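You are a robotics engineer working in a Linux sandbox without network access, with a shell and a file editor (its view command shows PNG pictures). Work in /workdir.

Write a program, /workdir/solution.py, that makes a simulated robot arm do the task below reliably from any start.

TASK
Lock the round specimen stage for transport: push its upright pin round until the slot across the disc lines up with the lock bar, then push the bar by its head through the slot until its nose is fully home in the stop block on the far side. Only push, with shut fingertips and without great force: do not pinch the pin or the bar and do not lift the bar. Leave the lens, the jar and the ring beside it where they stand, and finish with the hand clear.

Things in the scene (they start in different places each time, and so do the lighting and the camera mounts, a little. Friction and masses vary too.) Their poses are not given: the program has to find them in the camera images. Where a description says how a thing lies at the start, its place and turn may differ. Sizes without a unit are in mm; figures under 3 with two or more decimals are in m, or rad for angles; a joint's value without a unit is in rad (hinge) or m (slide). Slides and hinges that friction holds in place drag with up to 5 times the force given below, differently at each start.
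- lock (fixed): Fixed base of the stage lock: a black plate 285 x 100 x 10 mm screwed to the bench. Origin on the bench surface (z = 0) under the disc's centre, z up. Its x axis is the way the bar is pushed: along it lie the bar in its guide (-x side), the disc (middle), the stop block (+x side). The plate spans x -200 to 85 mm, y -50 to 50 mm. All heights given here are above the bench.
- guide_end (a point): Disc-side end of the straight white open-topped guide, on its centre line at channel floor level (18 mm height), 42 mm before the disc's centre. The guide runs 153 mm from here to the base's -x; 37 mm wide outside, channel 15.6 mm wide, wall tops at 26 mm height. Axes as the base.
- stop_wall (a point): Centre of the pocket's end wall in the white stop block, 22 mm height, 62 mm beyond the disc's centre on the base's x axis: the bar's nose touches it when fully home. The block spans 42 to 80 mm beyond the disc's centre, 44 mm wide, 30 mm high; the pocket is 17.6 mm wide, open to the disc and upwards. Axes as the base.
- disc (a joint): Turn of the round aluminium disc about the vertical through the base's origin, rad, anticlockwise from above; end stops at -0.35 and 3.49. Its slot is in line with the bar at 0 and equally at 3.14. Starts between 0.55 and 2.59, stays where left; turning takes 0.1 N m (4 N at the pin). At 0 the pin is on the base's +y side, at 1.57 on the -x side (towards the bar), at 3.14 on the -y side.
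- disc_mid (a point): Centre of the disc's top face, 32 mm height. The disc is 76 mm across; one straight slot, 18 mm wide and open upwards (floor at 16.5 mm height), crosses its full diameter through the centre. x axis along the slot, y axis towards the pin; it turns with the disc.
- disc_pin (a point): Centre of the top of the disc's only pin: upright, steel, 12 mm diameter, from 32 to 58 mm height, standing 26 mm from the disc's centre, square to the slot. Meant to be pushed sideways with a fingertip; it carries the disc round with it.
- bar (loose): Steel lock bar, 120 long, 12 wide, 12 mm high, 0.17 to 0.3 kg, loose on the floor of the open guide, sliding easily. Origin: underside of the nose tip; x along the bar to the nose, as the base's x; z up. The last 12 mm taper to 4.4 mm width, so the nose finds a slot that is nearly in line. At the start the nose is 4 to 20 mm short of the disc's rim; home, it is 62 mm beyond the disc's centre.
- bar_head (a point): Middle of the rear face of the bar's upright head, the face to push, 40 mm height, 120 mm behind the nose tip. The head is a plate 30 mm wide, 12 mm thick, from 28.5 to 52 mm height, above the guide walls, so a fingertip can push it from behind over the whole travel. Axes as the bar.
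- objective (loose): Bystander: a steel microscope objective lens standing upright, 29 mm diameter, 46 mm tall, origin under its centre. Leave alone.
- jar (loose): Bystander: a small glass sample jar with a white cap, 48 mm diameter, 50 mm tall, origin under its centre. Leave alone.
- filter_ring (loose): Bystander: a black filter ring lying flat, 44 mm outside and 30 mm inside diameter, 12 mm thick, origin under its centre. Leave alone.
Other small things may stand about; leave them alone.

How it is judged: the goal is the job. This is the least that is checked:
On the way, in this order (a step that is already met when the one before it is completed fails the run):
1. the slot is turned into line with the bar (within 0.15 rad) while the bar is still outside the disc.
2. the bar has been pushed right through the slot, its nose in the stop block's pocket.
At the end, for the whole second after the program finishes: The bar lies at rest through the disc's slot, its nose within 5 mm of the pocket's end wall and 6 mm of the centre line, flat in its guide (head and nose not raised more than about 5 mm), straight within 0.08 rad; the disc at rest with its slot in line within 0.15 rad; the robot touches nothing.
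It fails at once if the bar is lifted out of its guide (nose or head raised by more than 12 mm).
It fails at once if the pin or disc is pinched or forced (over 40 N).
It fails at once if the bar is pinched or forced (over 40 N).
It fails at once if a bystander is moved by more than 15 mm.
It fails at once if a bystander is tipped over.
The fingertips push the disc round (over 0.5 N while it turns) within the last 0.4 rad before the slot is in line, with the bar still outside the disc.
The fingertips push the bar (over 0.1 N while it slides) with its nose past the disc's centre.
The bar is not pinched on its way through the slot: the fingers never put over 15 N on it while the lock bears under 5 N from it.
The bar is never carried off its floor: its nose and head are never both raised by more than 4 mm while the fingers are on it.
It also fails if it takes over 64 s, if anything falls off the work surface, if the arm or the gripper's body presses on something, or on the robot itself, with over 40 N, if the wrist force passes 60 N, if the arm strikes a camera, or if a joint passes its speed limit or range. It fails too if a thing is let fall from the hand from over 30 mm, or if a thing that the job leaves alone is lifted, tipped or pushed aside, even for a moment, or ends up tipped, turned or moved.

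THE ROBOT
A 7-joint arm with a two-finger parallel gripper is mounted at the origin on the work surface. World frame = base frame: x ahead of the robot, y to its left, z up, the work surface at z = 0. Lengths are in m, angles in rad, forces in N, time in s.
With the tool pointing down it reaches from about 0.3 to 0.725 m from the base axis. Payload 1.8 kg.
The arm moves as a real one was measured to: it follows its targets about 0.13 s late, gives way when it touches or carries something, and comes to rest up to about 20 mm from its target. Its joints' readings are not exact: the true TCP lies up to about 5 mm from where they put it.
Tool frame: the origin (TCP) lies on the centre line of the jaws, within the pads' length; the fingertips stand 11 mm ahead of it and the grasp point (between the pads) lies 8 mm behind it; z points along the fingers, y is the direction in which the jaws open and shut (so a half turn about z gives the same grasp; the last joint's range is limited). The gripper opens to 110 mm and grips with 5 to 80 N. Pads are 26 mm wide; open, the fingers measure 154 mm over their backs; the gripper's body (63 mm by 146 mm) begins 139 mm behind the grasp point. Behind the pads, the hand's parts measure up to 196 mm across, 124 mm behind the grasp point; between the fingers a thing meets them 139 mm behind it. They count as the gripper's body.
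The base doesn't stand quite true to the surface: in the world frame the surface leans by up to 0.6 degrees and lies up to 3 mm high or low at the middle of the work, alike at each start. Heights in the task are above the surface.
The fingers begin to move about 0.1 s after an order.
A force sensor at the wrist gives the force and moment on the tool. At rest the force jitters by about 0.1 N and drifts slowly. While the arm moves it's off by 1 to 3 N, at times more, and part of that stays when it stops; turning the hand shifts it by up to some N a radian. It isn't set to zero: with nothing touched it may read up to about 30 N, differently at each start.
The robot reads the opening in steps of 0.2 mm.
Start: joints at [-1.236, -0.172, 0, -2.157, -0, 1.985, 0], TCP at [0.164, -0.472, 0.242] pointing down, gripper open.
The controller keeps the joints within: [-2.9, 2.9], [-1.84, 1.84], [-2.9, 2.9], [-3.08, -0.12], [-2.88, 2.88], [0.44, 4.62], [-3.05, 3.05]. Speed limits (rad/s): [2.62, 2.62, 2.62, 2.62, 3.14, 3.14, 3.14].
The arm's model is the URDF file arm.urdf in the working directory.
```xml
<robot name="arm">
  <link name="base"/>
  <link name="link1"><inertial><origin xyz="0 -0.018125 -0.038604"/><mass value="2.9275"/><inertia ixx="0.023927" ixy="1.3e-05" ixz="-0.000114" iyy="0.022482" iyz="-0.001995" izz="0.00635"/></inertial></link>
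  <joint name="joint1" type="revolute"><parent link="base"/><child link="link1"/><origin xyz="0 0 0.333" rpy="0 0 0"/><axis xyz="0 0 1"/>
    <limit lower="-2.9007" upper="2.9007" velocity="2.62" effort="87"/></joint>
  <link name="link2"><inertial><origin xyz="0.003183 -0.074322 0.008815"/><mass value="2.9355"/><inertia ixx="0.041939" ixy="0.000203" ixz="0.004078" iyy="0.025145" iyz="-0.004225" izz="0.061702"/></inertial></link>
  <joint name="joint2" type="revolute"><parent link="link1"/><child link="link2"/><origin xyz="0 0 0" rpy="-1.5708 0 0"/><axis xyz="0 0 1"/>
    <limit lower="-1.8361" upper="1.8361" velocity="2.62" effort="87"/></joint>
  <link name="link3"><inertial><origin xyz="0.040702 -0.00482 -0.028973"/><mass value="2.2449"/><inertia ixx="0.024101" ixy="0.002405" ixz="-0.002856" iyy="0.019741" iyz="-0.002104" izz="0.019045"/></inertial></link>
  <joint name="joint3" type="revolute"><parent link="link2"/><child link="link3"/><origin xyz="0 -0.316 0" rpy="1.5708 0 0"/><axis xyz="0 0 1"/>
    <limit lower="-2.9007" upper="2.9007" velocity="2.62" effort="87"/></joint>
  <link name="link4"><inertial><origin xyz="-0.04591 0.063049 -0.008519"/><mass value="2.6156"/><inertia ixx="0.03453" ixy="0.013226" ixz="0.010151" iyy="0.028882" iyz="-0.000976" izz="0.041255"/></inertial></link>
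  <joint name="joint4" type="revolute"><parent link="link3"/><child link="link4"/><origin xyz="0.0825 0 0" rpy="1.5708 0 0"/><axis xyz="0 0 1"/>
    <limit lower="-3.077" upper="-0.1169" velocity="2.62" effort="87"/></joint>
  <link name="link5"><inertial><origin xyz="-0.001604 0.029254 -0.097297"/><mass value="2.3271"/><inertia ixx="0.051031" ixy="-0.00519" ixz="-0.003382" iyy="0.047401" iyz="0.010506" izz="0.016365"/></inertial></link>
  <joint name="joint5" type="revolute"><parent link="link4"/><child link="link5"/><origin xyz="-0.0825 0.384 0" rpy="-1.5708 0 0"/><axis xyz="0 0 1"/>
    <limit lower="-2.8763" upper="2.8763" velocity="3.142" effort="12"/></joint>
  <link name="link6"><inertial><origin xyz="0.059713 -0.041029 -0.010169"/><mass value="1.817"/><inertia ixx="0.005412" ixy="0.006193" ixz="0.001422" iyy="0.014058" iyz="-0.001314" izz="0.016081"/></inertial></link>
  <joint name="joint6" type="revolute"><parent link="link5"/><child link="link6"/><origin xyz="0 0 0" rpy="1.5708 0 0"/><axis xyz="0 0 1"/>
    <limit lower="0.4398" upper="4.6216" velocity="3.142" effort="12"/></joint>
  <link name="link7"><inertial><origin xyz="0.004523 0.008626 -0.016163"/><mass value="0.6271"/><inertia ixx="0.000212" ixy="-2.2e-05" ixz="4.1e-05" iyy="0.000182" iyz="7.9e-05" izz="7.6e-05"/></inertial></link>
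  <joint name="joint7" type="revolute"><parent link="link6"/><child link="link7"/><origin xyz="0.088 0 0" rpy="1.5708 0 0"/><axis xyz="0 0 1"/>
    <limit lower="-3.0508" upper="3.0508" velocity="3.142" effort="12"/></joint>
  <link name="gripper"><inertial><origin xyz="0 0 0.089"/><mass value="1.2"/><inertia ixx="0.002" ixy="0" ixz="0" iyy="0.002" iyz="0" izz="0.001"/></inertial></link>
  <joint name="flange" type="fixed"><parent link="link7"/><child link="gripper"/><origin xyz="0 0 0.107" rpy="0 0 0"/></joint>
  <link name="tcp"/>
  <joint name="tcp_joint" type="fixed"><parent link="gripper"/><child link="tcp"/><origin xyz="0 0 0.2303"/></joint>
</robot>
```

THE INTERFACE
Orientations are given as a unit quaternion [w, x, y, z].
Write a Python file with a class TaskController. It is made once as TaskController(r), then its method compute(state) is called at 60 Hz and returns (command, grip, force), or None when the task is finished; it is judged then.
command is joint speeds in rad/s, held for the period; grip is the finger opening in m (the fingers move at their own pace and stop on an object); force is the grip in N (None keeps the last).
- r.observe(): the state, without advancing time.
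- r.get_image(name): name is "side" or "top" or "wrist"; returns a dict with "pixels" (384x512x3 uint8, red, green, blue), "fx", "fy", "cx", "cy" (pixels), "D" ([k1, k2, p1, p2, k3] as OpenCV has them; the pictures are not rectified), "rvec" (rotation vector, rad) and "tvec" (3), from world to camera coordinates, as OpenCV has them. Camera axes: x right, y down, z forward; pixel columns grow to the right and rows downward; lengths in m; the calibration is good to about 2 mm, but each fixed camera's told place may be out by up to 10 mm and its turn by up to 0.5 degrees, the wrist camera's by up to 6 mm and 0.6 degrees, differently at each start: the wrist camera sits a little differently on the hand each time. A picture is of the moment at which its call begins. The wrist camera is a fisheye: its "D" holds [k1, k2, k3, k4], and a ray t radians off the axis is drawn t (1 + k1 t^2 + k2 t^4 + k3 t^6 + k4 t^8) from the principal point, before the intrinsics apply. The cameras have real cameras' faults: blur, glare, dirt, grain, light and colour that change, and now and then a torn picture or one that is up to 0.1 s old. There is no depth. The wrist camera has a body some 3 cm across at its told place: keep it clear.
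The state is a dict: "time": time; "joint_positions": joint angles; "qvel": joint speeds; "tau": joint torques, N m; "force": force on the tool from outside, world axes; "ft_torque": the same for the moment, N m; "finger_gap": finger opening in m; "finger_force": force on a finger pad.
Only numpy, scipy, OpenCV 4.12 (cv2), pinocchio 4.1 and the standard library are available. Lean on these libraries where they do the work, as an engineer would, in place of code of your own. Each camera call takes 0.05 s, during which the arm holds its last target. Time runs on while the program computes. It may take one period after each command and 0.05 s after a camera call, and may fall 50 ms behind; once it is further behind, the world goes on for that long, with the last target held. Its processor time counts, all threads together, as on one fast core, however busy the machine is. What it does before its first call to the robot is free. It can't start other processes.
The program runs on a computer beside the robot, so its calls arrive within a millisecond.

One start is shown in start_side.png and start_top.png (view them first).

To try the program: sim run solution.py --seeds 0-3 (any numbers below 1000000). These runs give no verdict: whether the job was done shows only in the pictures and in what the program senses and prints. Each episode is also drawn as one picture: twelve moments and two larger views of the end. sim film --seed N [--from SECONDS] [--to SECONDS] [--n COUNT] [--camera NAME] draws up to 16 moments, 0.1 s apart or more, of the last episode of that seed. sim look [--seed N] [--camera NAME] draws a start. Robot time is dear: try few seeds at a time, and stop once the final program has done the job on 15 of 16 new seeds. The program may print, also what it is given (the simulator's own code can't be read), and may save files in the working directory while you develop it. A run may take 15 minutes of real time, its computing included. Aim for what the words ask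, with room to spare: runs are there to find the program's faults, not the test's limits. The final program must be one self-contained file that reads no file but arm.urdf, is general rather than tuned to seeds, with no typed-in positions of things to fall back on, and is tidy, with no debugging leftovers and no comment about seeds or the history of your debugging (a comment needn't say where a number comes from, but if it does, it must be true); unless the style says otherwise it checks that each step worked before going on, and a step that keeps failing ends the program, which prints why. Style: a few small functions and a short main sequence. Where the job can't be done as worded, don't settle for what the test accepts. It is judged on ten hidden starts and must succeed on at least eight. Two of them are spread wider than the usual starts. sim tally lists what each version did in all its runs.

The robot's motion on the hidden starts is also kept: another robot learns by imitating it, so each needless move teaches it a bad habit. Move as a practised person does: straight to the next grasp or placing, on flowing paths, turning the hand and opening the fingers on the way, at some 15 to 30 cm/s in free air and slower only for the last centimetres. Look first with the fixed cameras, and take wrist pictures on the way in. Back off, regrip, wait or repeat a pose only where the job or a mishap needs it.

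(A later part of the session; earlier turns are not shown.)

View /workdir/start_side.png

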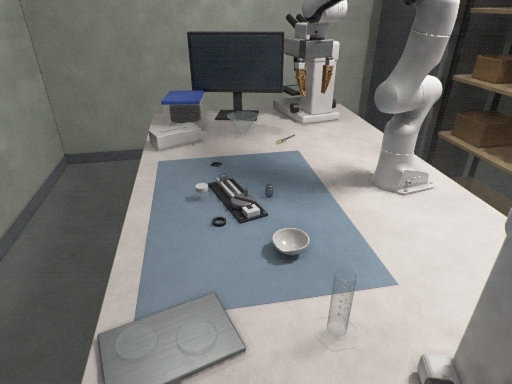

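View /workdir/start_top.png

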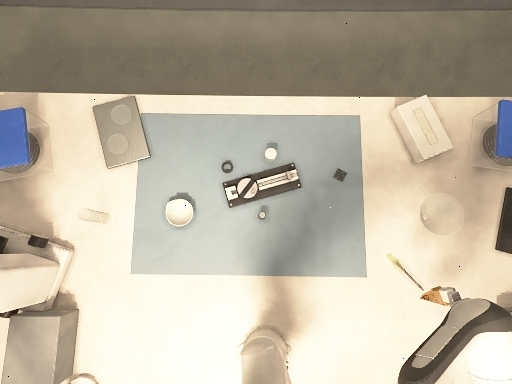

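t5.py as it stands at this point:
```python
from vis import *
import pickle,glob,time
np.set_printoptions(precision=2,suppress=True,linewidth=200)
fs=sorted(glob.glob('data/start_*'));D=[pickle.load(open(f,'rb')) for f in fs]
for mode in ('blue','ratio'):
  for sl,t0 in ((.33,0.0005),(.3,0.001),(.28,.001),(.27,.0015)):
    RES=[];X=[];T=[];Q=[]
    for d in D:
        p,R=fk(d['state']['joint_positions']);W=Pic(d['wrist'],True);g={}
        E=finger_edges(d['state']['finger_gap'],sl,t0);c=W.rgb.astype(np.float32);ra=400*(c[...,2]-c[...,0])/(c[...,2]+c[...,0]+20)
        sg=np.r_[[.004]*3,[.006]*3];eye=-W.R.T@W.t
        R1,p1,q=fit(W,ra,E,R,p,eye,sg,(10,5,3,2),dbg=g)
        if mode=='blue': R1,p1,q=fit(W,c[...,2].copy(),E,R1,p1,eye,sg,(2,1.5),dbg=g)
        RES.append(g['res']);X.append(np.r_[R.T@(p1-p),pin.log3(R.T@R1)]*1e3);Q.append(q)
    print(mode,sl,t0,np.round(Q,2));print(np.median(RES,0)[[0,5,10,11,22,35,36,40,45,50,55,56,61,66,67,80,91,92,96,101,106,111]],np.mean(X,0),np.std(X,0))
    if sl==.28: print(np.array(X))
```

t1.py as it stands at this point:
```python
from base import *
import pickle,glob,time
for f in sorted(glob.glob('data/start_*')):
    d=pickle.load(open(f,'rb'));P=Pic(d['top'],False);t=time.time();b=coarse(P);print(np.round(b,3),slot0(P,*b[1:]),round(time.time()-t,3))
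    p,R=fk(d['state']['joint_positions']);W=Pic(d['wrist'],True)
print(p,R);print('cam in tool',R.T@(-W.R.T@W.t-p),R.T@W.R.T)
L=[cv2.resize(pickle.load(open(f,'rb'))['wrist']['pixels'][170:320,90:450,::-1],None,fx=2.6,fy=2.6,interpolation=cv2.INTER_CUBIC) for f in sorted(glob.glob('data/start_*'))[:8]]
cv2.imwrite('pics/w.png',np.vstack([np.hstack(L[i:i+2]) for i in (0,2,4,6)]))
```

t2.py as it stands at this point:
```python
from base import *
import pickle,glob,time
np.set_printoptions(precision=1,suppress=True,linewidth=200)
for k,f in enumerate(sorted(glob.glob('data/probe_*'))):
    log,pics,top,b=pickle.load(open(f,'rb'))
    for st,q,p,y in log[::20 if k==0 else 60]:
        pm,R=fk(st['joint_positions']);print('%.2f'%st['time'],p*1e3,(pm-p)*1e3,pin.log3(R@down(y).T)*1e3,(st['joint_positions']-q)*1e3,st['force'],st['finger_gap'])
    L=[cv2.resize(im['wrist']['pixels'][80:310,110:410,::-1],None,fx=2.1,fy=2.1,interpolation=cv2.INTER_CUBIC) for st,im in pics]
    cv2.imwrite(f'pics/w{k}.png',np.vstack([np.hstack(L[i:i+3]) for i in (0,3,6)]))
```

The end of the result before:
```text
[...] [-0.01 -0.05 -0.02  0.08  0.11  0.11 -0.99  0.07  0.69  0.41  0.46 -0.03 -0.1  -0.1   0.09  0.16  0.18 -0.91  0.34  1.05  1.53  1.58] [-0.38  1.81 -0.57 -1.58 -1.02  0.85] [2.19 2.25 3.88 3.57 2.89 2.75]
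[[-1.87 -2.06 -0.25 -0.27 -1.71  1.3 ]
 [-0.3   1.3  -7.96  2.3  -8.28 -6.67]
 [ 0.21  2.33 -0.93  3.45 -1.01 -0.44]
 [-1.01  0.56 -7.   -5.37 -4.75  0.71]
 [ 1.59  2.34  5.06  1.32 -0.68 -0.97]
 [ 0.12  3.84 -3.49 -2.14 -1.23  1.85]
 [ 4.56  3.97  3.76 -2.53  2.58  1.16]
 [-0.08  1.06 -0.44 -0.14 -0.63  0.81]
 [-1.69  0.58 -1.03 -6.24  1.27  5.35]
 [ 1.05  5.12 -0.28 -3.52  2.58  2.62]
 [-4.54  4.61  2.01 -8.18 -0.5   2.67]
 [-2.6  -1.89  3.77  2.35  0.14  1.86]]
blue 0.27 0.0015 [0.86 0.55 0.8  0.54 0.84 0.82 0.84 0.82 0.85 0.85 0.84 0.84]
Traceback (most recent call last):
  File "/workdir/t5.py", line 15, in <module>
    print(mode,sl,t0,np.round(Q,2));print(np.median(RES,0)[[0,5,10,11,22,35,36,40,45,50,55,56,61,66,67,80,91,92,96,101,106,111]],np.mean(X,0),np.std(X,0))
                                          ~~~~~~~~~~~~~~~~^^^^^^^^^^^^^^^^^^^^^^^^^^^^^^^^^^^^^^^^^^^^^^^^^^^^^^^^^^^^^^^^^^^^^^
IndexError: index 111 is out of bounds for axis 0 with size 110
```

```bash
cd /workdir; sed -i 's/for sl,t0 in .*/for sl,t0 in ((.35,0.),(.38,-0.0005),(.40,-.001),(.42,-.001)):/; s/if sl==.28/if sl==.38/; s/print(np.median(RES,0)\[\[.*\]\],np.mean/print(np.median(RES,0)[2::3],np.mean/' t5.py; python3 t5.py
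```

```text
blue 0.35 0.0 [0.95 0.93 0.9  0.91 0.87 0.85 0.96 0.85 0.87 0.88 0.9  0.88]
[-0.45 -0.11 -0.05  0.11  0.16  0.08  0.14  0.22  0.21  0.17  0.09  0.21 -0.46 -0.15  0.2   0.36  0.5   1.34 -0.06 -0.11 -0.15 -0.15  0.19  0.15  0.13  0.19  0.23  0.15  0.3   0.27 -0.78 -0.1   0.31
  0.67  0.85  1.48  1.16] [-0.72  2.28  0.82 -1.33 -1.33  2.78] [2.41 2.29 2.55 3.6  2.07 3.44]
blue 0.38 -0.0005 [0.94 0.95 0.92 0.96 0.91 0.87 0.95 0.88 0.88 0.96 0.92 0.91]
[-0.41 -0.13 -0.08  0.08  0.12  0.06  0.12  0.21  0.17  0.18  0.09  0.19 -0.38 -0.1   0.02  0.27  0.51  1.2  -0.05 -0.09 -0.13 -0.12  0.18  0.15  0.16  0.17  0.21  0.14  0.27  0.28 -0.63 -0.02  0.34
  0.53  0.69  0.99  1.19] [-0.78  2.29  0.76 -1.04 -1.46  2.58] [2.42 2.3  2.56 3.45 2.13 3.42]
[[-1.98 -2.06 -0.25 -0.47 -3.   -0.01]
 [-2.5   3.36 -2.6   5.2  -6.66 -5.07]
 [ 0.35  2.42 -0.4   3.29 -1.69  1.96]
 [-3.77  3.58  1.34 -4.33 -1.13  5.07]
 [ 1.68  2.43  5.32  1.54 -1.76  1.38]
 [ 0.01  3.87 -3.52 -1.9  -2.83  2.24]
 [ 4.57  4.06  3.97 -2.34  1.29  4.55]
 [-0.14  1.07 -0.34 -0.13 -1.65  0.31]
 [-1.54  0.69 -0.61 -5.56  0.89  8.06]
 [ 0.99  5.21  0.01 -3.34  1.65  4.91]
 [-4.3   4.71  2.34 -6.45 -1.25  6.9 ]
 [-2.7  -1.89  3.83  2.05 -1.42  0.67]]
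blue 0.4 -0.001 [0.97 0.96 0.96 0.98 0.92 0.89 0.96 0.9  0.9  0.96 0.93 0.91]
[-0.44 -0.12 -0.08  0.1   0.13  0.05  0.14  0.19  0.17  0.15  0.11  0.21 -0.35 -0.04 -0.01  0.13  0.34  0.94 -0.05 -0.15 -0.11 -0.13  0.19  0.17  0.14  0.19  0.19  0.14  0.31  0.3  -0.47  0.    0.32
  0.38  0.64  0.76  1.01] [-0.77  2.3   0.78 -0.91 -1.22  2.8 ] [2.42 2.3  2.59 3.47 2.13 3.5 ]
blue 0.42 -0.001 [0.98 0.97 0.97 0.99 0.99 0.94 1.   0.95 0.98 0.97 0.97 0.98]
[-0.43 -0.08 -0.06  0.07  0.08  0.07  0.12  0.14  0.09  0.09  0.07  0.14 -0.32  0.06 -0.26  0.25  0.28  0.23 -0.04 -0.11 -0.09 -0.13  0.16  0.15  0.15  0.19  0.16  0.11  0.23  0.3  -0.41 -0.01  0.26
  0.5   0.54  0.58  0.77] [-0.87  2.27  0.6  -0.77 -1.58  2.04] [2.42 2.3  2.63 3.48 2.33 3.96]
ratio 0.35 0.0 [0.84 0.62 0.88 0.59 0.91 0.88 0.85 0.83 0.87 0.73 0.88 0.89]
[-0.35 -0.21 -0.08  0.26  0.2   0.17  0.13  0.34  0.15  0.03  0.06 -0.01 -0.84 -0.27  0.16  0.53  0.9   1.86  0.15 -0.11 -0.08 -0.04  0.03  0.06  0.06  0.02  0.07 -0.    0.05 -0.02 -1.51 -0.58 -0.28
 -0.03  0.18  0.27  0.34] [-0.28  1.79 -0.83 -0.64 -2.44  1.71] [2.23 2.05 3.31 3.61 1.53 2.81]
ratio 0.38 -0.0005 [0.84 0.67 0.92 0.6  0.94 0.9  0.88 0.87 0.87 0.81 0.89 0.9 ]
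[-0.33 -0.15 -0.15  0.22  0.22  0.18  0.15  0.31  0.13  0.03  0.05  0.02 -0.73 -0.2  -0.03  0.5   0.87  1.54  0.14 -0.08 -0.04  0.01 -0.01  0.03 -0.   -0.01  0.03 -0.06  0.   -0.05 -1.22 -0.37 -0.27
  0.02 -0.26 -0.15  0.32] [-0.42  1.89 -0.74 -0.44 -2.63  2.4 ] [2.26 2.05 3.07 3.54 1.59 3.1 ]
[[-2.2  -1.51  0.27  3.7  -3.42  0.95]
 [-1.41  2.33 -6.03  3.63 -6.14 -4.91]
 [ 0.26  2.21 -1.66  1.81 -3.32  0.77]
 [-1.62  1.07 -4.66 -5.14 -1.08  3.9 ]
 [ 1.82  2.42  3.92  3.33 -3.37 -0.03]
 [ 0.19  3.92 -3.26 -0.12 -3.34  3.37]
 [ 4.42  3.81  3.1  -2.37 -0.62  2.97]
 [ 0.6   0.53 -2.76 -0.56 -2.7   1.76]
 [-1.27  0.54 -1.18 -3.72 -1.6   7.66]
 [ 1.45  4.48 -1.01 -6.    0.16  5.93]
 [-4.21  4.55  0.88 -3.76 -3.37  4.93]
 [-3.02 -1.64  3.49  3.9  -2.74  1.49]]
ratio 0.4 -0.001 [0.86 0.7  0.93 0.6  0.94 0.95 0.89 0.9  0.9  0.85 0.88 0.95]
[-0.34 -0.14 -0.12  0.22  0.22  0.21  0.13  0.32  0.12  0.04  0.06  0.02 -0.55 -0.13 -0.06  0.5   0.83  1.06  0.16 -0.07 -0.05 -0.   -0.01  0.01 -0.02 -0.02  0.03 -0.05 -0.03 -0.08 -1.05 -0.28 -0.18
  0.11 -0.42 -0.22  0.05] [-0.45  1.93 -0.71 -0.3  -2.45  2.95] [2.26 2.05 3.08 3.59 1.63 3.24]
ratio 0.42 -0.001 [0.84 0.67 0.93 0.6  0.96 0.95 0.9  0.97 0.91 0.96 0.9  0.96]
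[-0.36 -0.14 -0.14  0.11  0.22  0.18  0.12  0.19  0.09  0.01  0.02 -0.04 -0.49 -0.21 -0.06  0.5   0.82  0.36  0.24 -0.05  0.14  0.09 -0.08 -0.04 -0.05 -0.07 -0.03 -0.14 -0.07 -0.12 -0.99 -0.29 -0.22
 -0.02 -0.68 -0.28 -0.1 ] [-0.6   1.97 -0.82 -0.1  -2.65  3.1 ] [2.27 2.07 3.04 3.48 1.89 3.56]
```

```bash
cd /workdir; cat > solution.py <<'E'
"""Lock the specimen stage: push the pin until the slot is in line, then push the bar home.

Both pushes are made with the flat back of the shut fingers, hand pointing down.
A hand pose is (x, y, z, yaw) of the fingertips. Units are m, rad, N and s.
"""
from collections import deque

import cv2
import numpy as np
import pinocchio as pin
from scipy.interpolate import BSpline

cv2.setNumThreads(1)

DT = 1 / 60
ARM_LAG = 0.14
MAX_JOINT_SPEED = 2.0
ACCELERATION = 0.7
GRIP_FORCE = 30.0

TIP_AHEAD = 0.011          # fingertips ahead of the TCP
PAD_HALF_WIDTH = 0.013
BACK_SLOPE = 0.42          # a finger is a wedge: its thickness per height above the tip

PIN_ORBIT, PIN_RADIUS, PIN_TOP, DISC_TOP = 0.026, 0.006, 0.058, 0.032
HEAD_TOP = 0.052
HEAD_FURTHEST, HEAD_HOME = -0.178, -0.058   # lock x of the head's rear face

PIN_PUSH_HEIGHT, BAR_PUSH_HEIGHT, HOP_HEIGHT = 0.041, 0.037, 0.10
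RUN_UP = 0.010             # gap left to the pin or the head while coming down
IN_LINE = 0.09             # largest slot error at which the bar is pushed
SEATED_FORCE, MAX_FORCE = 8.0, 30.0
TRIES = 3


class StepFailed(Exception):
    pass


def rot_z(angle):
    return pin.rpy.rpyToMatrix(0.0, 0.0, float(angle))


def wrap(angle, period=2 * np.pi):
    return (angle + period / 2) % period - period / 2


def finger_thickness(height):
    return BACK_SLOPE * height - 0.001


# ---------------------------------------------------------------- seeing

class Picture:
    """A camera image with its projection; `view` maps world to camera coordinates."""

    def __init__(self, robot, camera):
        shot = robot.get_image(camera)
        self.rgb = shot["pixels"].astype(np.float32)
        self.grey = cv2.cvtColor(self.rgb, cv2.COLOR_RGB2GRAY)
        self.view = pin.SE3(pin.exp3(np.array(shot["rvec"], float)), np.array(shot["tvec"], float))
        self.K = np.array([[shot["fx"], 0, shot["cx"]], [0, shot["fy"], shot["cy"]], [0, 0, 1]])
        self.D = np.array(shot["D"], float)
        self.lens = cv2.fisheye.projectPoints if camera == "wrist" else cv2.projectPoints
        self.fingertip = None

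    def eye(self):
        return self.view.inverse().translation

    def project(self, points):
        local = points.reshape(1, -1, 3) @ self.view.rotation.T + self.view.translation
        uv = self.lens(local, np.zeros(3), np.zeros(3), self.K, self.D)[0]
        return uv.reshape(*points.shape[:-1], 2)

    def visible(self, uv):
        """False in the cone that the shut fingers cover below their tip in a wrist picture."""
        if self.fingertip is None:
            return np.ones(uv.shape[:-1], bool)
        offset = uv - self.fingertip
        return offset[..., 1] + 5 < 0.62 * abs(offset[..., 0])


def sample(image, uv):
    return cv2.remap(image, uv.astype(np.float32), None, cv2.INTER_LINEAR, borderMode=cv2.BORDER_REPLICATE)


def edge(start, end, bright_side, step):
    """Rows of (point, direction along the edge, direction towards its brighter side)."""
    span = np.subtract(end, start)
    length = np.linalg.norm(span)
    return np.array([[p, span / length, bright_side] for p in np.linspace(start, end, int(length / step) + 1)])


def finger_outline(gap):
    """Edges of the open fingers against the bench, in the tool frame."""
    w, edges = PAD_HALF_WIDTH, []
    for s in (-1, 1):
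        y = s * gap / 2
        back = [[w, y + s * finger_thickness(h), TIP_AHEAD - h] for h in (0.01, 0.06)]
        edges += [edge([0.8 * w, y, TIP_AHEAD], [-0.8 * w, y, TIP_AHEAD], [0, 0, 1], 0.002),
                  edge([-w, y, 0.006], [-w, y, -0.09], [0, -s, 0], 0.004),
                  edge(*back, [0, s, 0], 0.003)]
    return np.concatenate(edges)


def lock_outline(eye):
    """Edges of the plate, guide, stop block and disc as seen from `eye`, in the lock frame."""
    turn = np.linspace(0, 2 * np.pi, 48, endpoint=False)
    ray = np.c_[np.cos(turn), np.sin(turn), 0 * turn]
    edges = [np.stack([0.038 * ray + [0, 0, DISC_TOP], np.cross([0, 0, 1], ray), -ray], 1)]
    for s in (-1, 1):
        for a, b, out in (((-0.195, s * 0.05), (0.08, s * 0.05), (0, s)),
                          ((0.085, s * 0.03), (0.085, s * 0.047), (1, 0)),
                          ((-0.2, s * 0.03), (-0.2, s * 0.047), (-1, 0))):
            z = 0.0 if np.dot(eye[:2] - a, out) > 0 else 0.01
            edges.append(edge([*a, z], [*b, z], [*out, 0], 0.005 if out[1] else 0.002))
        for x0, x1, y, z in ((-0.15, -0.046, 0.0185, 0.026), (0.046, 0.077, 0.022, 0.03)):
            if s * eye[1] < y:      # a white part's side that faces the camera has no clean edge
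                edges.append(edge([x0, s * y, z], [x1, s * y, z], [0, -s, 0], 0.005))
    return np.concatenate(edges)


def edge_offsets(image, uv, normal, reach):
    """Pixel offset along each normal to the best rise in brightness, and that rise."""
    steps = np.arange(-reach - 1.5, reach + 1.6, 0.5)
    profile = sample(image, uv[:, None] + steps[:, None] * normal[:, None])
    rise, steps = profile[:, 4:] - profile[:, :-4], steps[2:-2]
    best = 1 + np.argmax((rise * np.exp(-0.5 * (steps / reach) ** 2))[:, 1:-1], 1)
    before, peak, after = (rise[np.arange(len(uv)), best + k] for k in (-1, 0, 1))
    fraction = 0.5 * (before - after) / np.minimum(before - 2 * peak + after, -1e-6)
    return steps[best] + 0.5 * np.clip(fraction, -1, 1), peak


def fit_outline(picture, image, outline, guess, pivot, spread, reaches):
    """Move a body from `guess` until its outline lies on the image's edges.

    `spread` is how far it may plausibly shift (3) and turn about `pivot` (3); `reaches` are the
    search ranges in pixels, one per round. Returns the pose and the share of edge points matched.
    """
    pose, motion, prior, small = guess, np.zeros(6), 1 / np.square(spread), 1e-5
    for reach in reaches:
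        point, along, bright = (outline @ pose.rotation.T).transpose(1, 0, 2)
        point = point + pose.translation
        nudges = [along, bright, *np.eye(3), *(np.cross(axis, point - pivot) for axis in np.eye(3))]
        uv = picture.project(point)
        flow = (picture.project(np.array([point + small * n for n in nudges])) - uv) / small
        normal = flow[0, :, ::-1] * [-1, 1] / np.linalg.norm(flow[0], axis=1, keepdims=True)
        normal *= np.sign((flow[1] * normal).sum(1, keepdims=True))
        jacobian = (flow[2:] * normal).sum(2).T
        offset, contrast = edge_offsets(image, uv, normal, reach)
        seen, step = picture.visible(uv), np.zeros(6)
        for scale in (reach, reach / 2, reach / 4, 0.5):
            weight = seen * np.clip(contrast / 20, 0, 1) ** 2 / (1 + ((offset - jacobian @ step) / scale) ** 2)
            step = np.linalg.solve(jacobian.T * weight @ jacobian + np.diag(prior),
                                   jacobian.T @ (weight * offset) - prior * motion)
        motion += step
        turn = pin.exp3(motion[3:])
        pose = pin.SE3(turn, pivot + motion[:3] - turn @ pivot) * guess
    matched = seen & (abs(offset - jacobian @ step) < 1) & (contrast > 6)
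    return pose, matched.sum() / max(seen.sum(), 60)


def fit_lock(picture, guess, spread, reaches):
    outline = lock_outline(guess.actInv(picture.eye()))
    return fit_outline(picture, picture.grey, outline, guess, guess.translation, spread, reaches)


def search_lock(picture):
    """Rough lock pose: match its light and dark pattern over a plan view of the arm's reach."""
    cell, half, middle = 0.004, 42, -0.0575
    X, Y = np.meshgrid(np.arange(0.12, 0.92, cell), np.arange(-0.5, 0.5, cell))
    plan = np.log(20 + sample(picture.grey, picture.project(np.dstack([X, Y, np.full_like(X, 0.02)]))))
    U, V = np.mgrid[-half:half + 1, -half:half + 1][::-1] * cell
    matches = []
    for yaw in np.linspace(-np.pi, np.pi, 72, endpoint=False):
        x, y = U * np.cos(yaw) + V * np.sin(yaw) + middle, abs(V * np.cos(yaw) - U * np.sin(yaw))
        white = (x > -0.195) & (x < 0.08) & (y < 0.02)
        plate = (abs(x - middle) < 0.1425) & (y < 0.05)
        window = (abs(x - middle) < 0.158) & (y < 0.065)
        pattern = np.select([np.hypot(x, y) < 0.038, white, plate], [0.0, 0.4, -1.0])
        pattern = ((pattern - pattern[window].mean()) * window).astype(np.float32)
        _, score, _, (col, row) = cv2.minMaxLoc(cv2.matchTemplate(plan, pattern, cv2.TM_CCOEFF_NORMED))
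        matches.append((score, yaw, X[0, col + half], Y[row + half, 0]))
    _, yaw, x, y = max(matches)
    return pin.SE3(rot_z(yaw), np.array([x, y, 0]) - rot_z(yaw) @ [middle, 0, 0])


def slot_angle(picture, lock):
    """The dark slot's angle in [0, pi), or None if it is hidden or too faint."""
    cell = 0.001
    x, y = np.mgrid[-36:37:2, -36:37:2][::-1] * cell
    uv = picture.project(np.dstack([x, y, np.full_like(x, DISC_TOP)]) @ lock.rotation.T + lock.translation)
    u, v = np.meshgrid(np.linspace(-0.031, 0.031, 32), np.arange(-15, 16) * cell)

    def cross_sections(angles):
        c, s = np.cos(angles)[:, None, None], np.sin(angles)[:, None, None]
        grid = np.stack([u * c - v * s, u * s + v * c], -1).reshape(len(angles), -1, 2)
        pixels = sample(uv.astype(np.float32), (grid / cell + 36) / 2)
        seen = picture.visible(pixels).reshape(-1, *u.shape).all(1, keepdims=True)
        grey = sample(picture.grey, pixels).reshape(-1, *u.shape)
        return (grey * seen).sum(2) / np.maximum(seen.sum(2), 1), seen.mean((1, 2))

    angles = np.arange(0, np.pi, 0.04)
    profile, seen = cross_sections(angles)
    depth = np.minimum(profile[:, :5].mean(1), profile[:, -5:].mean(1)) - profile[:, 10:21].mean(1)
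    best = np.argmax(depth)
    if depth[best] < 8 or seen[best] < 0.6:
        return None
    angles = angles[best] + np.linspace(-0.2, 0.2, 81)
    sharpness = np.square(np.diff(cross_sections(angles)[0])).sum(1)
    return angles[np.argmax(np.convolve(sharpness, np.hanning(9), "same"))] % np.pi


def calibrate_wrist(robot, arm):
    """Tool-to-camera transform, corrected by where the open fingers appear."""
    for _ in range(2 * TRIES):
        state = robot.observe()
        picture, tool = Picture(robot, "wrist"), arm.tool(state["joint_positions"])
        red, _, blue = cv2.split(picture.rgb)
        not_orange = 400 * (blue - red) / (blue + red + 20)
        outline, spread = finger_outline(state["finger_gap"]), [0.004] * 3 + [0.006] * 3
        for image, reaches in ((not_orange, (10, 5, 3)), (blue, (3, 2, 1.5))):
            tool, matched = fit_outline(picture, image, outline, tool, picture.eye(), spread, reaches)
        if matched > 0.75:
            return picture.view * tool
    raise StepFailed("the wrist camera does not show the fingers clearly")


def find_lock(robot):
    """Lock pose and slot angle from a fixed camera."""
    for camera in ("top", "top", "side") * 2:
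        picture = Picture(robot, camera)
        lock, matched = fit_lock(picture, search_lock(picture), [0.01, 0.01, 0.001, 0.002, 0.002, 0.1], (3, 2, 1.5))
        slot = slot_angle(picture, lock)
        if matched > 0.65 and slot is not None:
            return lock, slot
    raise StepFailed("the fixed cameras do not show the lock clearly")


class Stage:
    """Running estimate of the lock's pose and the slot's angle. Medians drop stale or torn pictures."""

    def __init__(self, lock, slot):
        self.origin, self.yaw, self.slot = lock.translation, pin.rpy.matrixToRpy(lock.rotation)[2], slot
        self.sightings, self.slot_sightings = deque(maxlen=5), deque(maxlen=3)
        # Hand yaw with the fingers' backs square to the bar and the last joint nearest its middle.
        azimuth = np.arctan2(self.origin[1], self.origin[0])
        self.square_yaw = azimuth + wrap(self.yaw + np.pi / 2 - azimuth, np.pi) - self.yaw

    def update(self, picture):
        guess = pin.SE3(rot_z(self.yaw), self.origin)
        lock, matched = fit_lock(picture, guess, [0.02, 0.02, 0.005, 0.006, 0.006, 0.05], (14, 8, 4, 2, 2))
        if matched < 0.6:
            return
        yaw = self.yaw + wrap(pin.rpy.matrixToRpy(lock.rotation)[2] - self.yaw)
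        self.sightings.append([*lock.translation, yaw])
        *origin, self.yaw = np.median(self.sightings, axis=0)
        self.origin = np.array(origin)
        slot = slot_angle(picture, lock)
        if slot is not None:
            self.slot_sightings.append(self.slot + wrap(slot - self.slot, np.pi))
            self.slot = np.median(self.slot_sightings)

    def to_world(self, poses):
        """Hand poses from the lock frame, where yaw 0 is square to the bar."""
        poses = np.asarray(poses)
        return np.concatenate([poses[..., :3] @ rot_z(self.yaw).T + self.origin,
                               poses[..., 3:] + self.yaw + self.square_yaw], -1)

    def to_lock(self, point):
        return (point - self.origin) @ rot_z(self.yaw)


# ---------------------------------------------------------------- moving

class Arm:
    """Steers the fingertips along hand poses, correcting for the arm's friction and give."""

    def __init__(self):
        self.model = pin.buildModelFromUrdf("arm.urdf")
        self.data, self.frame = self.model.createData(), self.model.getFrameId("tcp")

    def start(self, state):
        self.target = np.array(state["joint_positions"])
        tool = self.tool(self.target)
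        self.pose = np.r_[self.tip(self.target), pin.rpy.matrixToRpy(tool.rotation)[2]]
        self.history = deque([[state["time"], *self.pose]], maxlen=30)
        self.correction = np.zeros((2, 3))      # shift and turn, in axes that turn with the hand

    def tool(self, joints):
        pin.framesForwardKinematics(self.model, self.data, np.asarray(joints))
        return self.data.oMf[self.frame].copy()

    def tip(self, joints):
        return self.tool(joints).act(np.array([0, 0, TIP_AHEAD]))

    def error(self, pose, joints):
        pointing_down = rot_z(pose[3]) @ np.diag([1, -1, -1])
        return np.array([pose[:3] - self.tip(joints), pin.log3(pointing_down @ self.tool(joints).rotation.T)])

    def steer(self, state, pose):
        """The command for this period."""
        self.pose = pose
        self.history.append([state["time"], *pose])
        times, *poses = np.transpose(self.history)
        due = np.array([np.interp(state["time"] - ARM_LAG, times, values) for values in poses])
        error, axes = self.error(due, state["joint_positions"]), rot_z(pose[3])
        self.correction = np.clip(self.correction + 5.0 * DT * error @ axes, [[-0.05], [-0.2]], [[0.05], [0.2]])
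        twist = self.error(pose, self.target) + 0.7 * error + self.correction @ axes.T
        twist[0] += np.cross(twist[1], [0, 0, TIP_AHEAD])
        jacobian = pin.computeFrameJacobian(self.model, self.data, self.target, self.frame, pin.LOCAL_WORLD_ALIGNED)
        elbow_up = -0.03 * self.target[2] * np.eye(7)[2]
        step = elbow_up + np.linalg.pinv(jacobian) @ (twist.ravel() - jacobian @ elbow_up)
        step /= max(1.0, abs(step).max() / (MAX_JOINT_SPEED * DT))
        step = np.clip(self.target + step, self.model.lowerPositionLimit + 0.05,
                       self.model.upperPositionLimit - 0.05) - self.target
        self.target += step
        return step / DT, 0.0, GRIP_FORCE


def curve(*control_poses):
    knots = np.r_[0, 0, 0, np.linspace(0, 1, len(control_poses) - 2), 1, 1, 1]
    return BSpline(knots, np.array(control_poses), 3)(np.linspace(0, 1, 100))


def hop(start, end):
    """A flowing path up from `start`, across, and straight down to `end`."""
    lift = [*start[:2], max(start[2], HOP_HEIGHT), start[3]]
    over = [*end[:2], HOP_HEIGHT + 0.3 * (lift[2] - HOP_HEIGHT), end[3]]
    return curve(start, lift, over, (over + end) / 2, end)


def behind_pin(slot, goal, sense, gap=0.0):
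    """Lock-frame hand pose with a finger's back `gap` behind the pin, which is to turn in `sense`."""
    standoff = PIN_RADIUS + finger_thickness(PIN_TOP - PIN_PUSH_HEIGHT) + gap
    return np.r_[rot_z(slot) @ [sense * standoff, PIN_ORBIT, PIN_PUSH_HEIGHT], slot - goal]


def behind_head(head_x):
    """Lock-frame hand pose with a finger's back on the bar's head."""
    return np.array([head_x - finger_thickness(HEAD_TOP - BAR_PUSH_HEIGHT), 0, BAR_PUSH_HEIGHT, 0])


# ---------------------------------------------------------------- the job

class TaskController:
    def __init__(self, robot):
        self.robot, self.arm = robot, Arm()
        self.forces = deque(maxlen=4)
        self.speed = 0.0
        self.steps = self.main()

    def compute(self, state):
        self.state = state
        self.forces.append(state["force"])
        return next(self.steps, None)

    def main(self):
        try:
            self.stage = Stage(*find_lock(self.robot))
            self.mount = calibrate_wrist(self.robot, self.arm)
        except StepFailed as why:
            print("Stopped:", why)
            return
        self.arm.start(self.robot.observe())
        try:
            yield from self.lock_stage()
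        except StepFailed as why:
            print("Stopped:", why)
        yield from self.withdraw()

    def lock_stage(self):
        goal = np.pi * round(self.stage.slot / np.pi)
        for _ in range(TRIES):
            yield from self.turn_disc(goal)
            yield from self.go_to(lambda: behind_head(HEAD_FURTHEST - RUN_UP), looks=(0.13, 0.09, 0.05, 0.02))
            if abs(self.stage.slot - goal) < IN_LINE:
                yield from self.push_bar()
                return
        raise StepFailed(f"the slot stays {self.stage.slot - goal:.2f} rad out of line")

    def turn_disc(self, goal):
        stage = self.stage
        sense = np.sign(goal - stage.slot)
        yield from self.go_to(lambda: behind_pin(stage.slot, goal, sense, RUN_UP), looks=(0.17, 0.12, 0.08, 0.05, 0.025))
        path = [behind_pin(stage.slot, goal, sense, RUN_UP)]
        path += [behind_pin(slot, goal, sense) for slot in np.linspace(stage.slot, goal, 40)]
        unloaded = self.force()

        def forced():
            return np.linalg.norm(self.force() - unloaded) > MAX_FORCE

        def arrived():
            return sense * np.cos(goal) * (self.tip()[0] - path[-1][0]) < 0.0003

        yield from self.follow(lambda: path, 0.035, looks=(0.03, 0.015, 0.007), until=forced)
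        yield from self.hold(2.0, until=lambda: arrived() or forced())
        stage.slot = goal
        stage.slot_sightings.clear()
        yield from self.release(rot_z(goal + path[-1][3]) @ [sense, 0, 0])

    def push_bar(self):
        path = [behind_head(HEAD_FURTHEST - RUN_UP), behind_head(HEAD_HOME + 0.004)]
        unloaded = self.force()

        def short():
            return behind_head(HEAD_HOME)[0] - self.tip()[0]

        def stopped():
            resistance = (unloaded - self.force()) @ rot_z(self.stage.yaw)[:, 0]
            return resistance > (SEATED_FORCE if short() < 0.004 else 25.0)

        yield from self.follow(lambda: path, 0.08, looks=(0.07, 0.04), until=stopped)
        yield from self.hold(2.0, until=stopped)
        missing = short()
        yield from self.release(np.array([-1, 0, 0]))
        if missing > 0.004:
            raise StepFailed(f"the bar stops {1000 * missing:.0f} mm short of home")

    def release(self, backwards):
        start = self.pose()
        yield from self.follow(lambda: [start, start + np.r_[0.008 * backwards, 0]], 0.06, end_speed=0.06)

    def withdraw(self):
        start = self.pose()
        yield from self.follow(lambda: [start, [*start[:2], max(start[2], 0.13), start[3]]], 0.2)
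        yield from self.hold(0.2)

    def go_to(self, end, looks):
        start = self.pose()
        yield from self.follow(lambda: hop(start, end()), 0.28, looks)
        if len(self.stage.sightings) < 3 or not self.stage.slot_sightings:
            print("poor sight")

    def follow(self, plan, top_speed, looks=(), until=lambda: False, end_speed=0.012):
        """Run along plan(), lock-frame poses; take a wrist picture and replan at each distance-to-go in `looks`."""
        path = self.stage.to_world(plan())
        to_go = np.r_[0, np.linalg.norm(np.diff(path[::-1, :3], axis=0), axis=1).cumsum()]
        left = to_go[-1]
        looks = [distance for distance in looks if distance < left]
        while left > 0 and not until():
            pose = self.arm.pose
            if looks and left < looks[0]:
                looks.pop(0)
                self.look()
                path = self.stage.to_world(plan())
            before = np.array([np.interp(left, to_go, values) for values in path[::-1].T])
            self.speed = min(self.speed + ACCELERATION * DT, top_speed, end_speed + 3.0 * left)
            left -= self.speed * DT
            after = np.array([np.interp(left, to_go, values) for values in path[::-1].T])
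            yield self.arm.steer(self.state, after + 0.88 * (pose - before))

    def hold(self, seconds, until=lambda: False):
        self.speed = 0.0
        for _ in range(round(seconds / DT)):
            if until():
                return
            yield self.arm.steer(self.state, self.arm.pose)

    def look(self):
        tool = self.arm.tool(self.robot.observe()["joint_positions"])
        picture = Picture(self.robot, "wrist")
        picture.view = self.mount * tool.inverse()
        picture.fingertip = picture.project(tool.act(np.array([PAD_HALF_WIDTH, 0, TIP_AHEAD])))
        self.stage.update(picture)
        self.state = self.robot.observe()

    def force(self):
        return np.mean(self.forces, axis=0)

    def tip(self):
        return self.stage.to_lock(self.arm.tip(self.state["joint_positions"]))

    def pose(self):
        stage = self.stage
        return np.r_[stage.to_lock(self.arm.pose[:3]), self.arm.pose[3] - stage.yaw - stage.square_yaw]
E
cat > devtail.py <<'E'

import pickle as _pk, sys as _sys, time as _time
_B=TaskController
_LOG=[];_SH=[];_EV=[]
_fl=fit_lock;_sa=slot_angle
def fit_lock(p,*a):
    r=_fl(p,*a);_SH[-1]['fit']=(r[0].homogeneous,r[1]);_SH[-1]['view']=p.view.homogeneous;_SH[-1]['ft']=p.fingertip;return r
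def slot_angle(p,l):
    r=_sa(p,l);_SH[-1]['slot']=r;return r
class _R:
    def __init__(s,r): s.r=r
    def observe(s): return s.r.observe()
    def get_image(s,n):
        st=s.r.observe();im=s.r.get_image(n);_SH.append(dict(name=n,st=st,im=im));return im
class TaskController(_B):
    def __init__(s,r): _B.__init__(s,_R(r))
    def compute(s,st):
        c=_B.compute(s,st)
        if c is None:
            try: s.look();s.look()
            except Exception as e: print(e)
            k='%d_%d'%tuple(_SH[0]['im']['tvec'][:2]*1e4);print('key',k)
            _pk.dump((_LOG,_SH),open(f'data/run_{k}.pkl','wb'));return None
        g=s.steps;ph=[]
        while g is not None: ph.append(g.gi_code.co_name);g=g.gi_yieldfrom
        _LOG.append(dict(st=st,ph='/'.join(ph[1:]).replace('lock_stage/',''),ref=s.pose(),tip=s.tip(),cmd=c[0].copy(),cor=s.arm.correction.copy(),yaw=s.stage.yaw,org=s.stage.origin,slot=s.stage.slot))
        return c
E
cat > mk.sh <<'E'
cat solution.py devtail.py > dev.py
E
cat > t6.py <<'E'
from solution import *
import pickle,glob,time
np.set_printoptions(precision=3,suppress=True,linewidth=200)
class R:
    def get_image(s,n): return d[n]
    def observe(s): return d['state']
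for f in sorted(glob.glob('data/start_*')):
    d=pickle.load(open(f,'rb'))
    for cam in('top','side'):
        t=time.time();P=Picture(R(),cam);l,m=fit_lock(P,search_lock(P),[0.01, 0.01, 0.001, 0.002, 0.002, 0.1], (3, 2, 1.5));print(l.translation,'%.2f %.2f'%(pin.rpy.matrixToRpy(l.rotation)[2],m),slot_angle(P,l),'%.2f'%(time.time()-t),end=' | ')
    t=time.time();print(calibrate_wrist(R(),Arm()).inverse().translation*1e3,time.time()-t)
for f in sorted(glob.glob('data/probe_*')):
    log,pics,top,b=pickle.load(open(f,'rb'));d=dict(pics[0][1],state=pics[0][0]);A=Arm();S=Stage(*find_lock(R()));m=calibrate_wrist(R(),A);print(S.slot)
    for st,d in pics[1:]:
        t=time.time();tool=A.tool(st['joint_positions']);P=Picture(R(),'wrist');P.view=m*tool.inverse();P.fingertip=P.project(tool.act(np.array([.013,0,.011])));S.update(P);print(np.array(S.sightings[-1])*1e3,np.array(S.slot_sightings)[-1:],time.time()-t)
print(hop(np.array([-.02,.026,.041,0]),behind_head(-.188))[::5]*1e3)
E
python3 t6.py
```

```text
[ 0.553  0.1   -0.   ] 2.02 0.98 1.6600000000000001 0.48 | [ 0.681  0.048 -0.   ] -1.05 0.29 None 0.23 | [  77.311  -20.27  -210.081] 0.02005290985107422
[0.599 0.067 0.   ] 1.08 0.94 1.665 0.28 | [ 0.598  0.083 -0.   ] 1.09 0.90 1.6400000000000001 0.25 | [  77.408  -26.523 -206.566] 0.026103973388671875
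[0.472 0.123 0.   ] 1.66 0.98 2.045 0.23 | [ 0.473  0.131 -0.   ] 1.65 0.89 2.035 0.26 | [  75.202  -25.74  -209.887] 0.024742841720581055
[0.603 0.002 0.   ] 1.16 0.97 1.1 0.25 | [ 0.606  0.017 -0.   ] 1.16 0.87 1.1 0.23 | [  79.259  -25.653 -212.078] 0.02497076988220215
[ 0.491  0.079 -0.   ] 1.15 0.98 2.3249999999999997 0.27 | [ 0.503  0.091 -0.   ] 1.15 0.79 2.3299999999999996 0.31 | [  73.875  -25.158 -215.573] 0.027628183364868164
[0.551 0.112 0.   ] 1.45 0.97 1.94 0.25 | [ 0.55   0.119 -0.001] 1.44 0.92 1.91 0.24 | [  75.315  -25.809 -207.025] 0.024264097213745117
[ 0.47   0.163 -0.   ] 1.35 0.99 0.65 0.23 | [ 0.474  0.169 -0.   ] 1.36 0.91 0.64 0.22 | [  71.505  -26.497 -214.231] 0.02118825912475586
[0.449 0.021 0.   ] 1.30 0.97 2.1750000000000003 0.26 | [ 0.456  0.03  -0.   ] 1.30 0.90 2.1550000000000002 0.22 | [  75.685  -23.276 -210.093] 0.022882699966430664
[0.484 0.026 0.   ] 1.86 0.96 0.775 0.22 | [ 0.57  -0.057  0.   ] -1.44 0.24 None 0.23 | [  77.383  -22.617 -209.806] 0.01876354217529297
[0.638 0.061 0.   ] 1.85 0.98 0.6 0.23 | [ 0.633  0.091 -0.   ] 1.86 0.75 0.5700000000000001 0.23 | [  75.523  -27.461 -209.931] 0.028389930725097656
[0.505 0.041 0.   ] 1.10 0.99 2.48 0.26 | [ 0.529  0.036 -0.   ] 1.11 0.88 2.4699999999999998 0.26 | [  79.602  -26.428 -212.956] 0.022106647491455078
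[0.53 0.06 0.  ] 1.22 0.95 1.42 0.27 | [ 0.539  0.073 -0.   ] 1.22 0.91 1.4100000000000001 0.25 | [  78.467  -20.938 -213.874] 0.03682994842529297
1.6600000000000001
[ 566.702   87.782    0.674 2020.086] [1.665] 0.028290987014770508
[ 565.175   87.515   -0.635 2021.813] [1.665] 0.027929306030273438
[ 565.916   88.766   -0.148 2018.159] [1.665] 0.02397298812866211
[ 566.142   87.138   -1.602 2024.501] [1.665] 0.025873184204101562
[ 566.8     88.279    0.43  2011.471] [1.665] 0.027415752410888672
[ 565.579   87.793   -0.514 2021.101] [1.66] 0.02994060516357422
[ 565.006   86.575   -0.766 2016.736] [1.68] 0.035300493240356445
[ 565.052   87.096   -0.771 2018.993] [1.665] 0.02961134910583496
Traceback (most recent call last):
  File "/workdir/t6.py", line 13, in <module>
    log,pics,top,b=pickle.load(open(f,'rb'));d=dict(pics[0][1],state=pics[0][0]);A=Arm();S=Stage(*find_lock(R()));m=calibrate_wrist(R(),A);print(S.slot)
                                                                                                                    ~~~~~~~~~~~~~~~^^^^^^^
  File "/workdir/solution.py", line 226, in calibrate_wrist
    raise StepFailed("the wrist camera does not show the fingers clearly")
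solution.StepFailed: the wrist camera does not show the fingers clearly
```

```bash
cd /workdir; cat > t7.py <<'E'
from solution import *
import pickle,glob,time
np.set_printoptions(precision=2,suppress=True,linewidth=200)
class R:
    def get_image(s,n): return d[n]
log,pics,top,b=pickle.load(open('data/probe_596_67.pkl','rb'));d=dict(pics[0][1],state=pics[0][0]);A=Arm()
P=Picture(R(),'wrist');t0=tool=A.tool(d['state']['joint_positions']);red,_,blue=cv2.split(P.rgb);no=400*(blue-red)/(blue+red+20);o=finger_outline(.1106);out=[]
for im,re in ((no,(10,5,3)),(blue,(3,2,1.5))):
    tool,m=fit_outline(P,im,o,tool,P.eye(),[.004]*3+[.006]*3,re);print((t0.inverse()*tool).translation*1e3,m)
    k=6;v=cv2.resize(np.clip(im*(2 if im is no else 1)+(200 if im is no else 0),0,255).astype(np.uint8)[195:305,120:430],None,fx=k,fy=k,interpolation=cv2.INTER_CUBIC);v=cv2.cvtColor(v,cv2.COLOR_GRAY2BGR)
    for uv in P.project(o[:,0]@tool.rotation.T+tool.translation): cv2.circle(v,tuple(((uv-[120,195]+.5)*k).astype(int)),2,(0,0,255),-1)
    out.append(v)
cv2.imwrite('pics/w.png',np.vstack(out))
E
python3 t7.py
```

View /workdir/pics/w.png

```text
[ -0.33  -0.29 -14.75] 0.509090909090909
[ -0.11  -1.02 -18.31] 0.6181818181818182
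```

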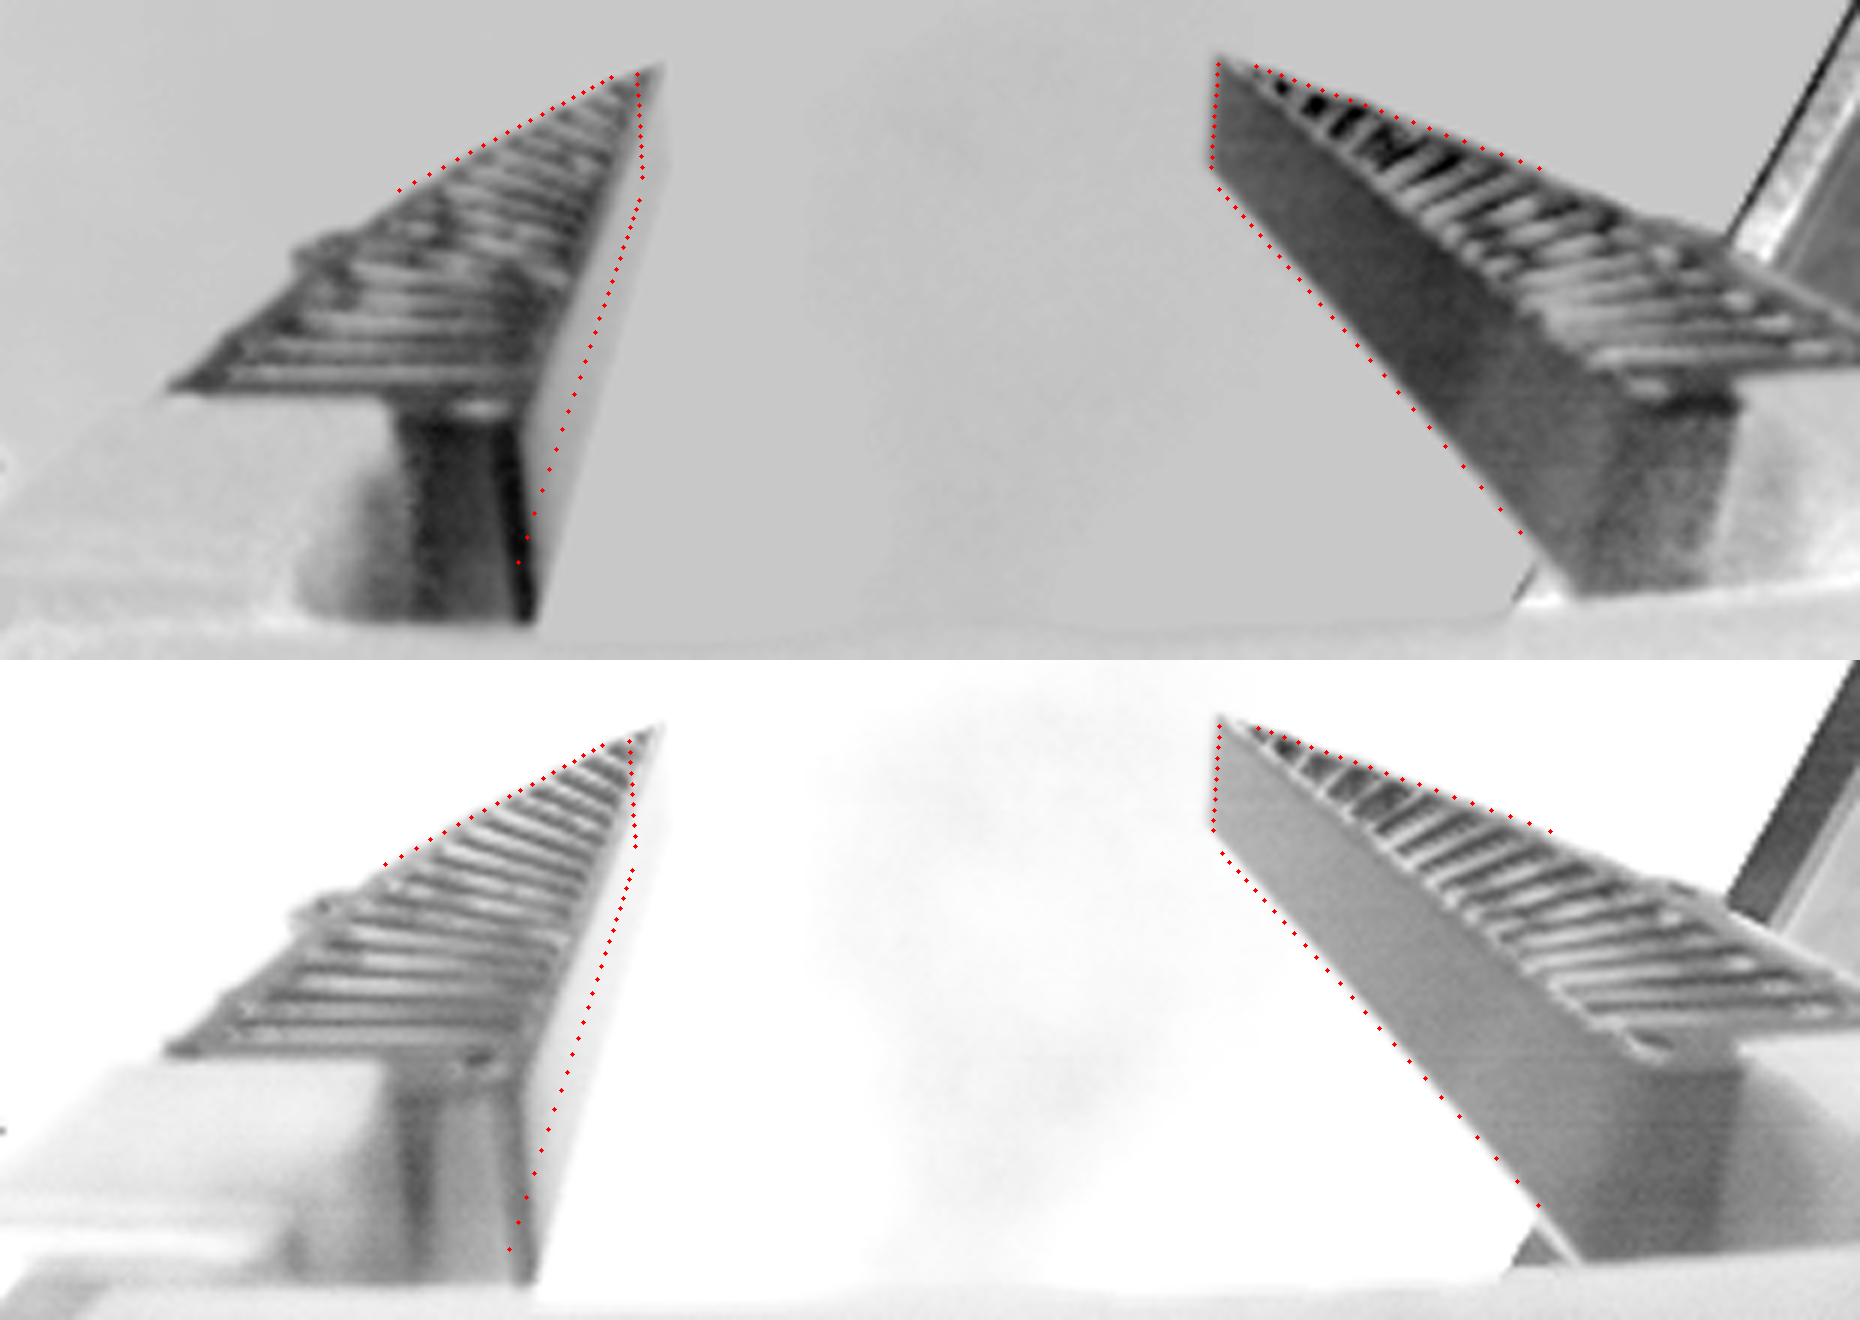

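```bash
cd /workdir; python3 - <<'E'
s=open('solution.py').read()
s=s.replace("[-0.8 * w, y, TIP_AHEAD], [0, 0, 1], 0.002)","[-0.8 * w, y, TIP_AHEAD], [0, -s, 0], 0.002)").replace("edge(*back, [0, s, 0], 0.003)","edge(*back, [1, 0, 0], 0.003)")
a=s.index("        red, _, blue = cv2.split");b=s.index("        if matched > 0.75:")
s=s[:a]+'''        blue, outline = picture.rgb[..., 2].copy(), finger_outline(state["finger_gap"])
        outside, inside = (sample(blue, picture.project((outline[:, 0] + side * outline[:, 2] + shifts[:, None])
                                                        @ tool.rotation.T + tool.translation))
                           for side in (0.0012, -0.0012))
        tool = tool * pin.SE3(np.eye(3), shifts[np.argmax(np.tanh((outside - inside) / 10).sum(1))])
        tool, matched = fit_outline(picture, blue, outline, tool, picture.eye(), [0.003] * 3 + [0.006] * 3, (2, 1.5, 1.5))
'''+s[b:]
s=s.replace('''fingers appear."""
''','''fingers appear."""
    shifts = np.mgrid[-6:7:1.5, -6:7:1.5, -6:7:3].reshape(3, -1).T / 1000
''')
open('solution.py','w').write(s)
E
sed -i 's/^print(hop.*/np.set_printoptions(precision=0);&/' t6.py; sed -i "s/^class R:/import solution\n_f=solution.fit_outline\ndef ff(*a):\n    r=_f(*a)\n    if len(a[2])==110: print('m=%.2f'%r[1],end=' ')\n    return r\nsolution.fit_outline=ff\nclass R:/" t6.py;  python3 t6.py | cut -d'|' -f3
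```

```text
 m=1.00 [  77.859  -19.43  -210.019] 0.04261469841003418
 m=0.98 [  77.708  -26.256 -207.501] 0.057140350341796875
 m=1.00 [  75.575  -25.214 -210.059] 0.06419587135314941
 m=0.99 [  79.42   -25.639 -212.007] 0.0726926326751709
 m=0.99 [  74.4    -24.742 -215.809] 0.05202960968017578
 m=0.94 [  75.838  -25.672 -206.814] 0.059877872467041016
 m=0.97 [  71.687  -26.21  -213.938] 0.05443859100341797
 m=0.99 [  75.959  -23.067 -210.123] 0.054262399673461914
 m=0.98 [  77.534  -22.112 -209.334] 0.0500333309173584
 m=0.99 [  75.208  -27.48  -209.256] 0.0590364933013916
 m=0.96 [  80.179  -25.986 -212.436] 0.05126023292541504
 m=0.99 [  78.785  -20.365 -213.847] 0.060373544692993164
m=1.00 1.6600000000000001
[ 566.108   87.821    0.47  2016.527] [1.665] 0.03308606147766113
[ 564.84    87.521   -0.738 2018.149] [1.665] 0.028141498565673828
[ 565.721   89.056   -0.193 2014.428] [1.665] 0.02824091911315918
[ 565.977   86.882   -1.317 2019.437] [1.665] 0.027655839920043945
[ 566.346   88.342    0.232 2007.959] [1.665] 0.03037858009338379
[ 565.237   87.678   -0.629 2017.288] [1.66] 0.03494620323181152
[ 565.246   86.888   -0.287 2013.266] [1.675] 0.03308248519897461
[ 564.901   87.235   -0.621 2015.318] [1.665] 0.031847476959228516
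m=0.94 1.665
[ 601.414   67.095   -5.402 1086.734] [1.66] 0.036234140396118164
[ 601.414   67.095   -5.402 1086.734] [1.66] 0.020127534866333008
[ 601.523   68.286   -6.127 1085.648] [1.66] 0.028847217559814453
[ 600.548   65.505   -5.137 1087.91 ] [1.65] 0.040909528732299805
[ 599.587   68.03    -5.87  1088.066] [1.65] 0.03142404556274414
[ 599.984   67.675   -5.968 1088.302] [1.655] 0.03612184524536133
[ 599.984   67.675   -5.968 1088.302] [1.655] 0.01960468292236328
[ 600.513   67.154   -5.024 1081.935] [1.665] 0.03505682945251465
m=0.99 1.105
[ 601.453   -1.085   -0.982 1161.574] [1.105] 0.03157758712768555
[ 600.605   -0.325   -0.937 1162.549] [1.105] 0.025942325592041016
[ 601.77     0.473   -0.52  1162.213] [1.105] 0.029957294464111328
[ 601.159   -1.542   -1.472 1164.888] [1.105] 0.025006532669067383
[ 599.652    1.848   -8.045 1159.944] [1.105] 0.022765636444091797
[ 600.845   -0.326   -0.982 1162.903] [1.105] 0.03332257270812988
[ 600.479   -1.153   -0.313 1159.527] [1.115] 0.030139923095703125
[ 600.642   -0.497   -0.485 1163.842] [1.105] 0.028604984283447266
[[ -20.   26.   41.    0.]
 [ -23.   26.   57.    0.]
 [ -30.   25.   70.    0.]
 [ -40.   23.   80.    0.]
 [ -54.   21.   87.    0.]
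 [ -70.   19.   92.    0.]
 [ -87.   16.   95.    0.]
 [-104.   13.   96.    0.]
 [-121.   11.   95.    0.]
 [-137.    8.   94.    0.]
 [-151.    6.   92.    0.]
 [-163.    5.   89.    0.]
 [-172.    3.   86.    0.]
 [-179.    2.   82.    0.]
 [-185.    1.   78.    0.]
 [-188.    1.   73.    0.]
 [-191.    0.   67.    0.]
 [-192.    0.   60.    0.]
 [-193.    0.   53.    0.]
 [-193.    0.   44.    0.]]
```

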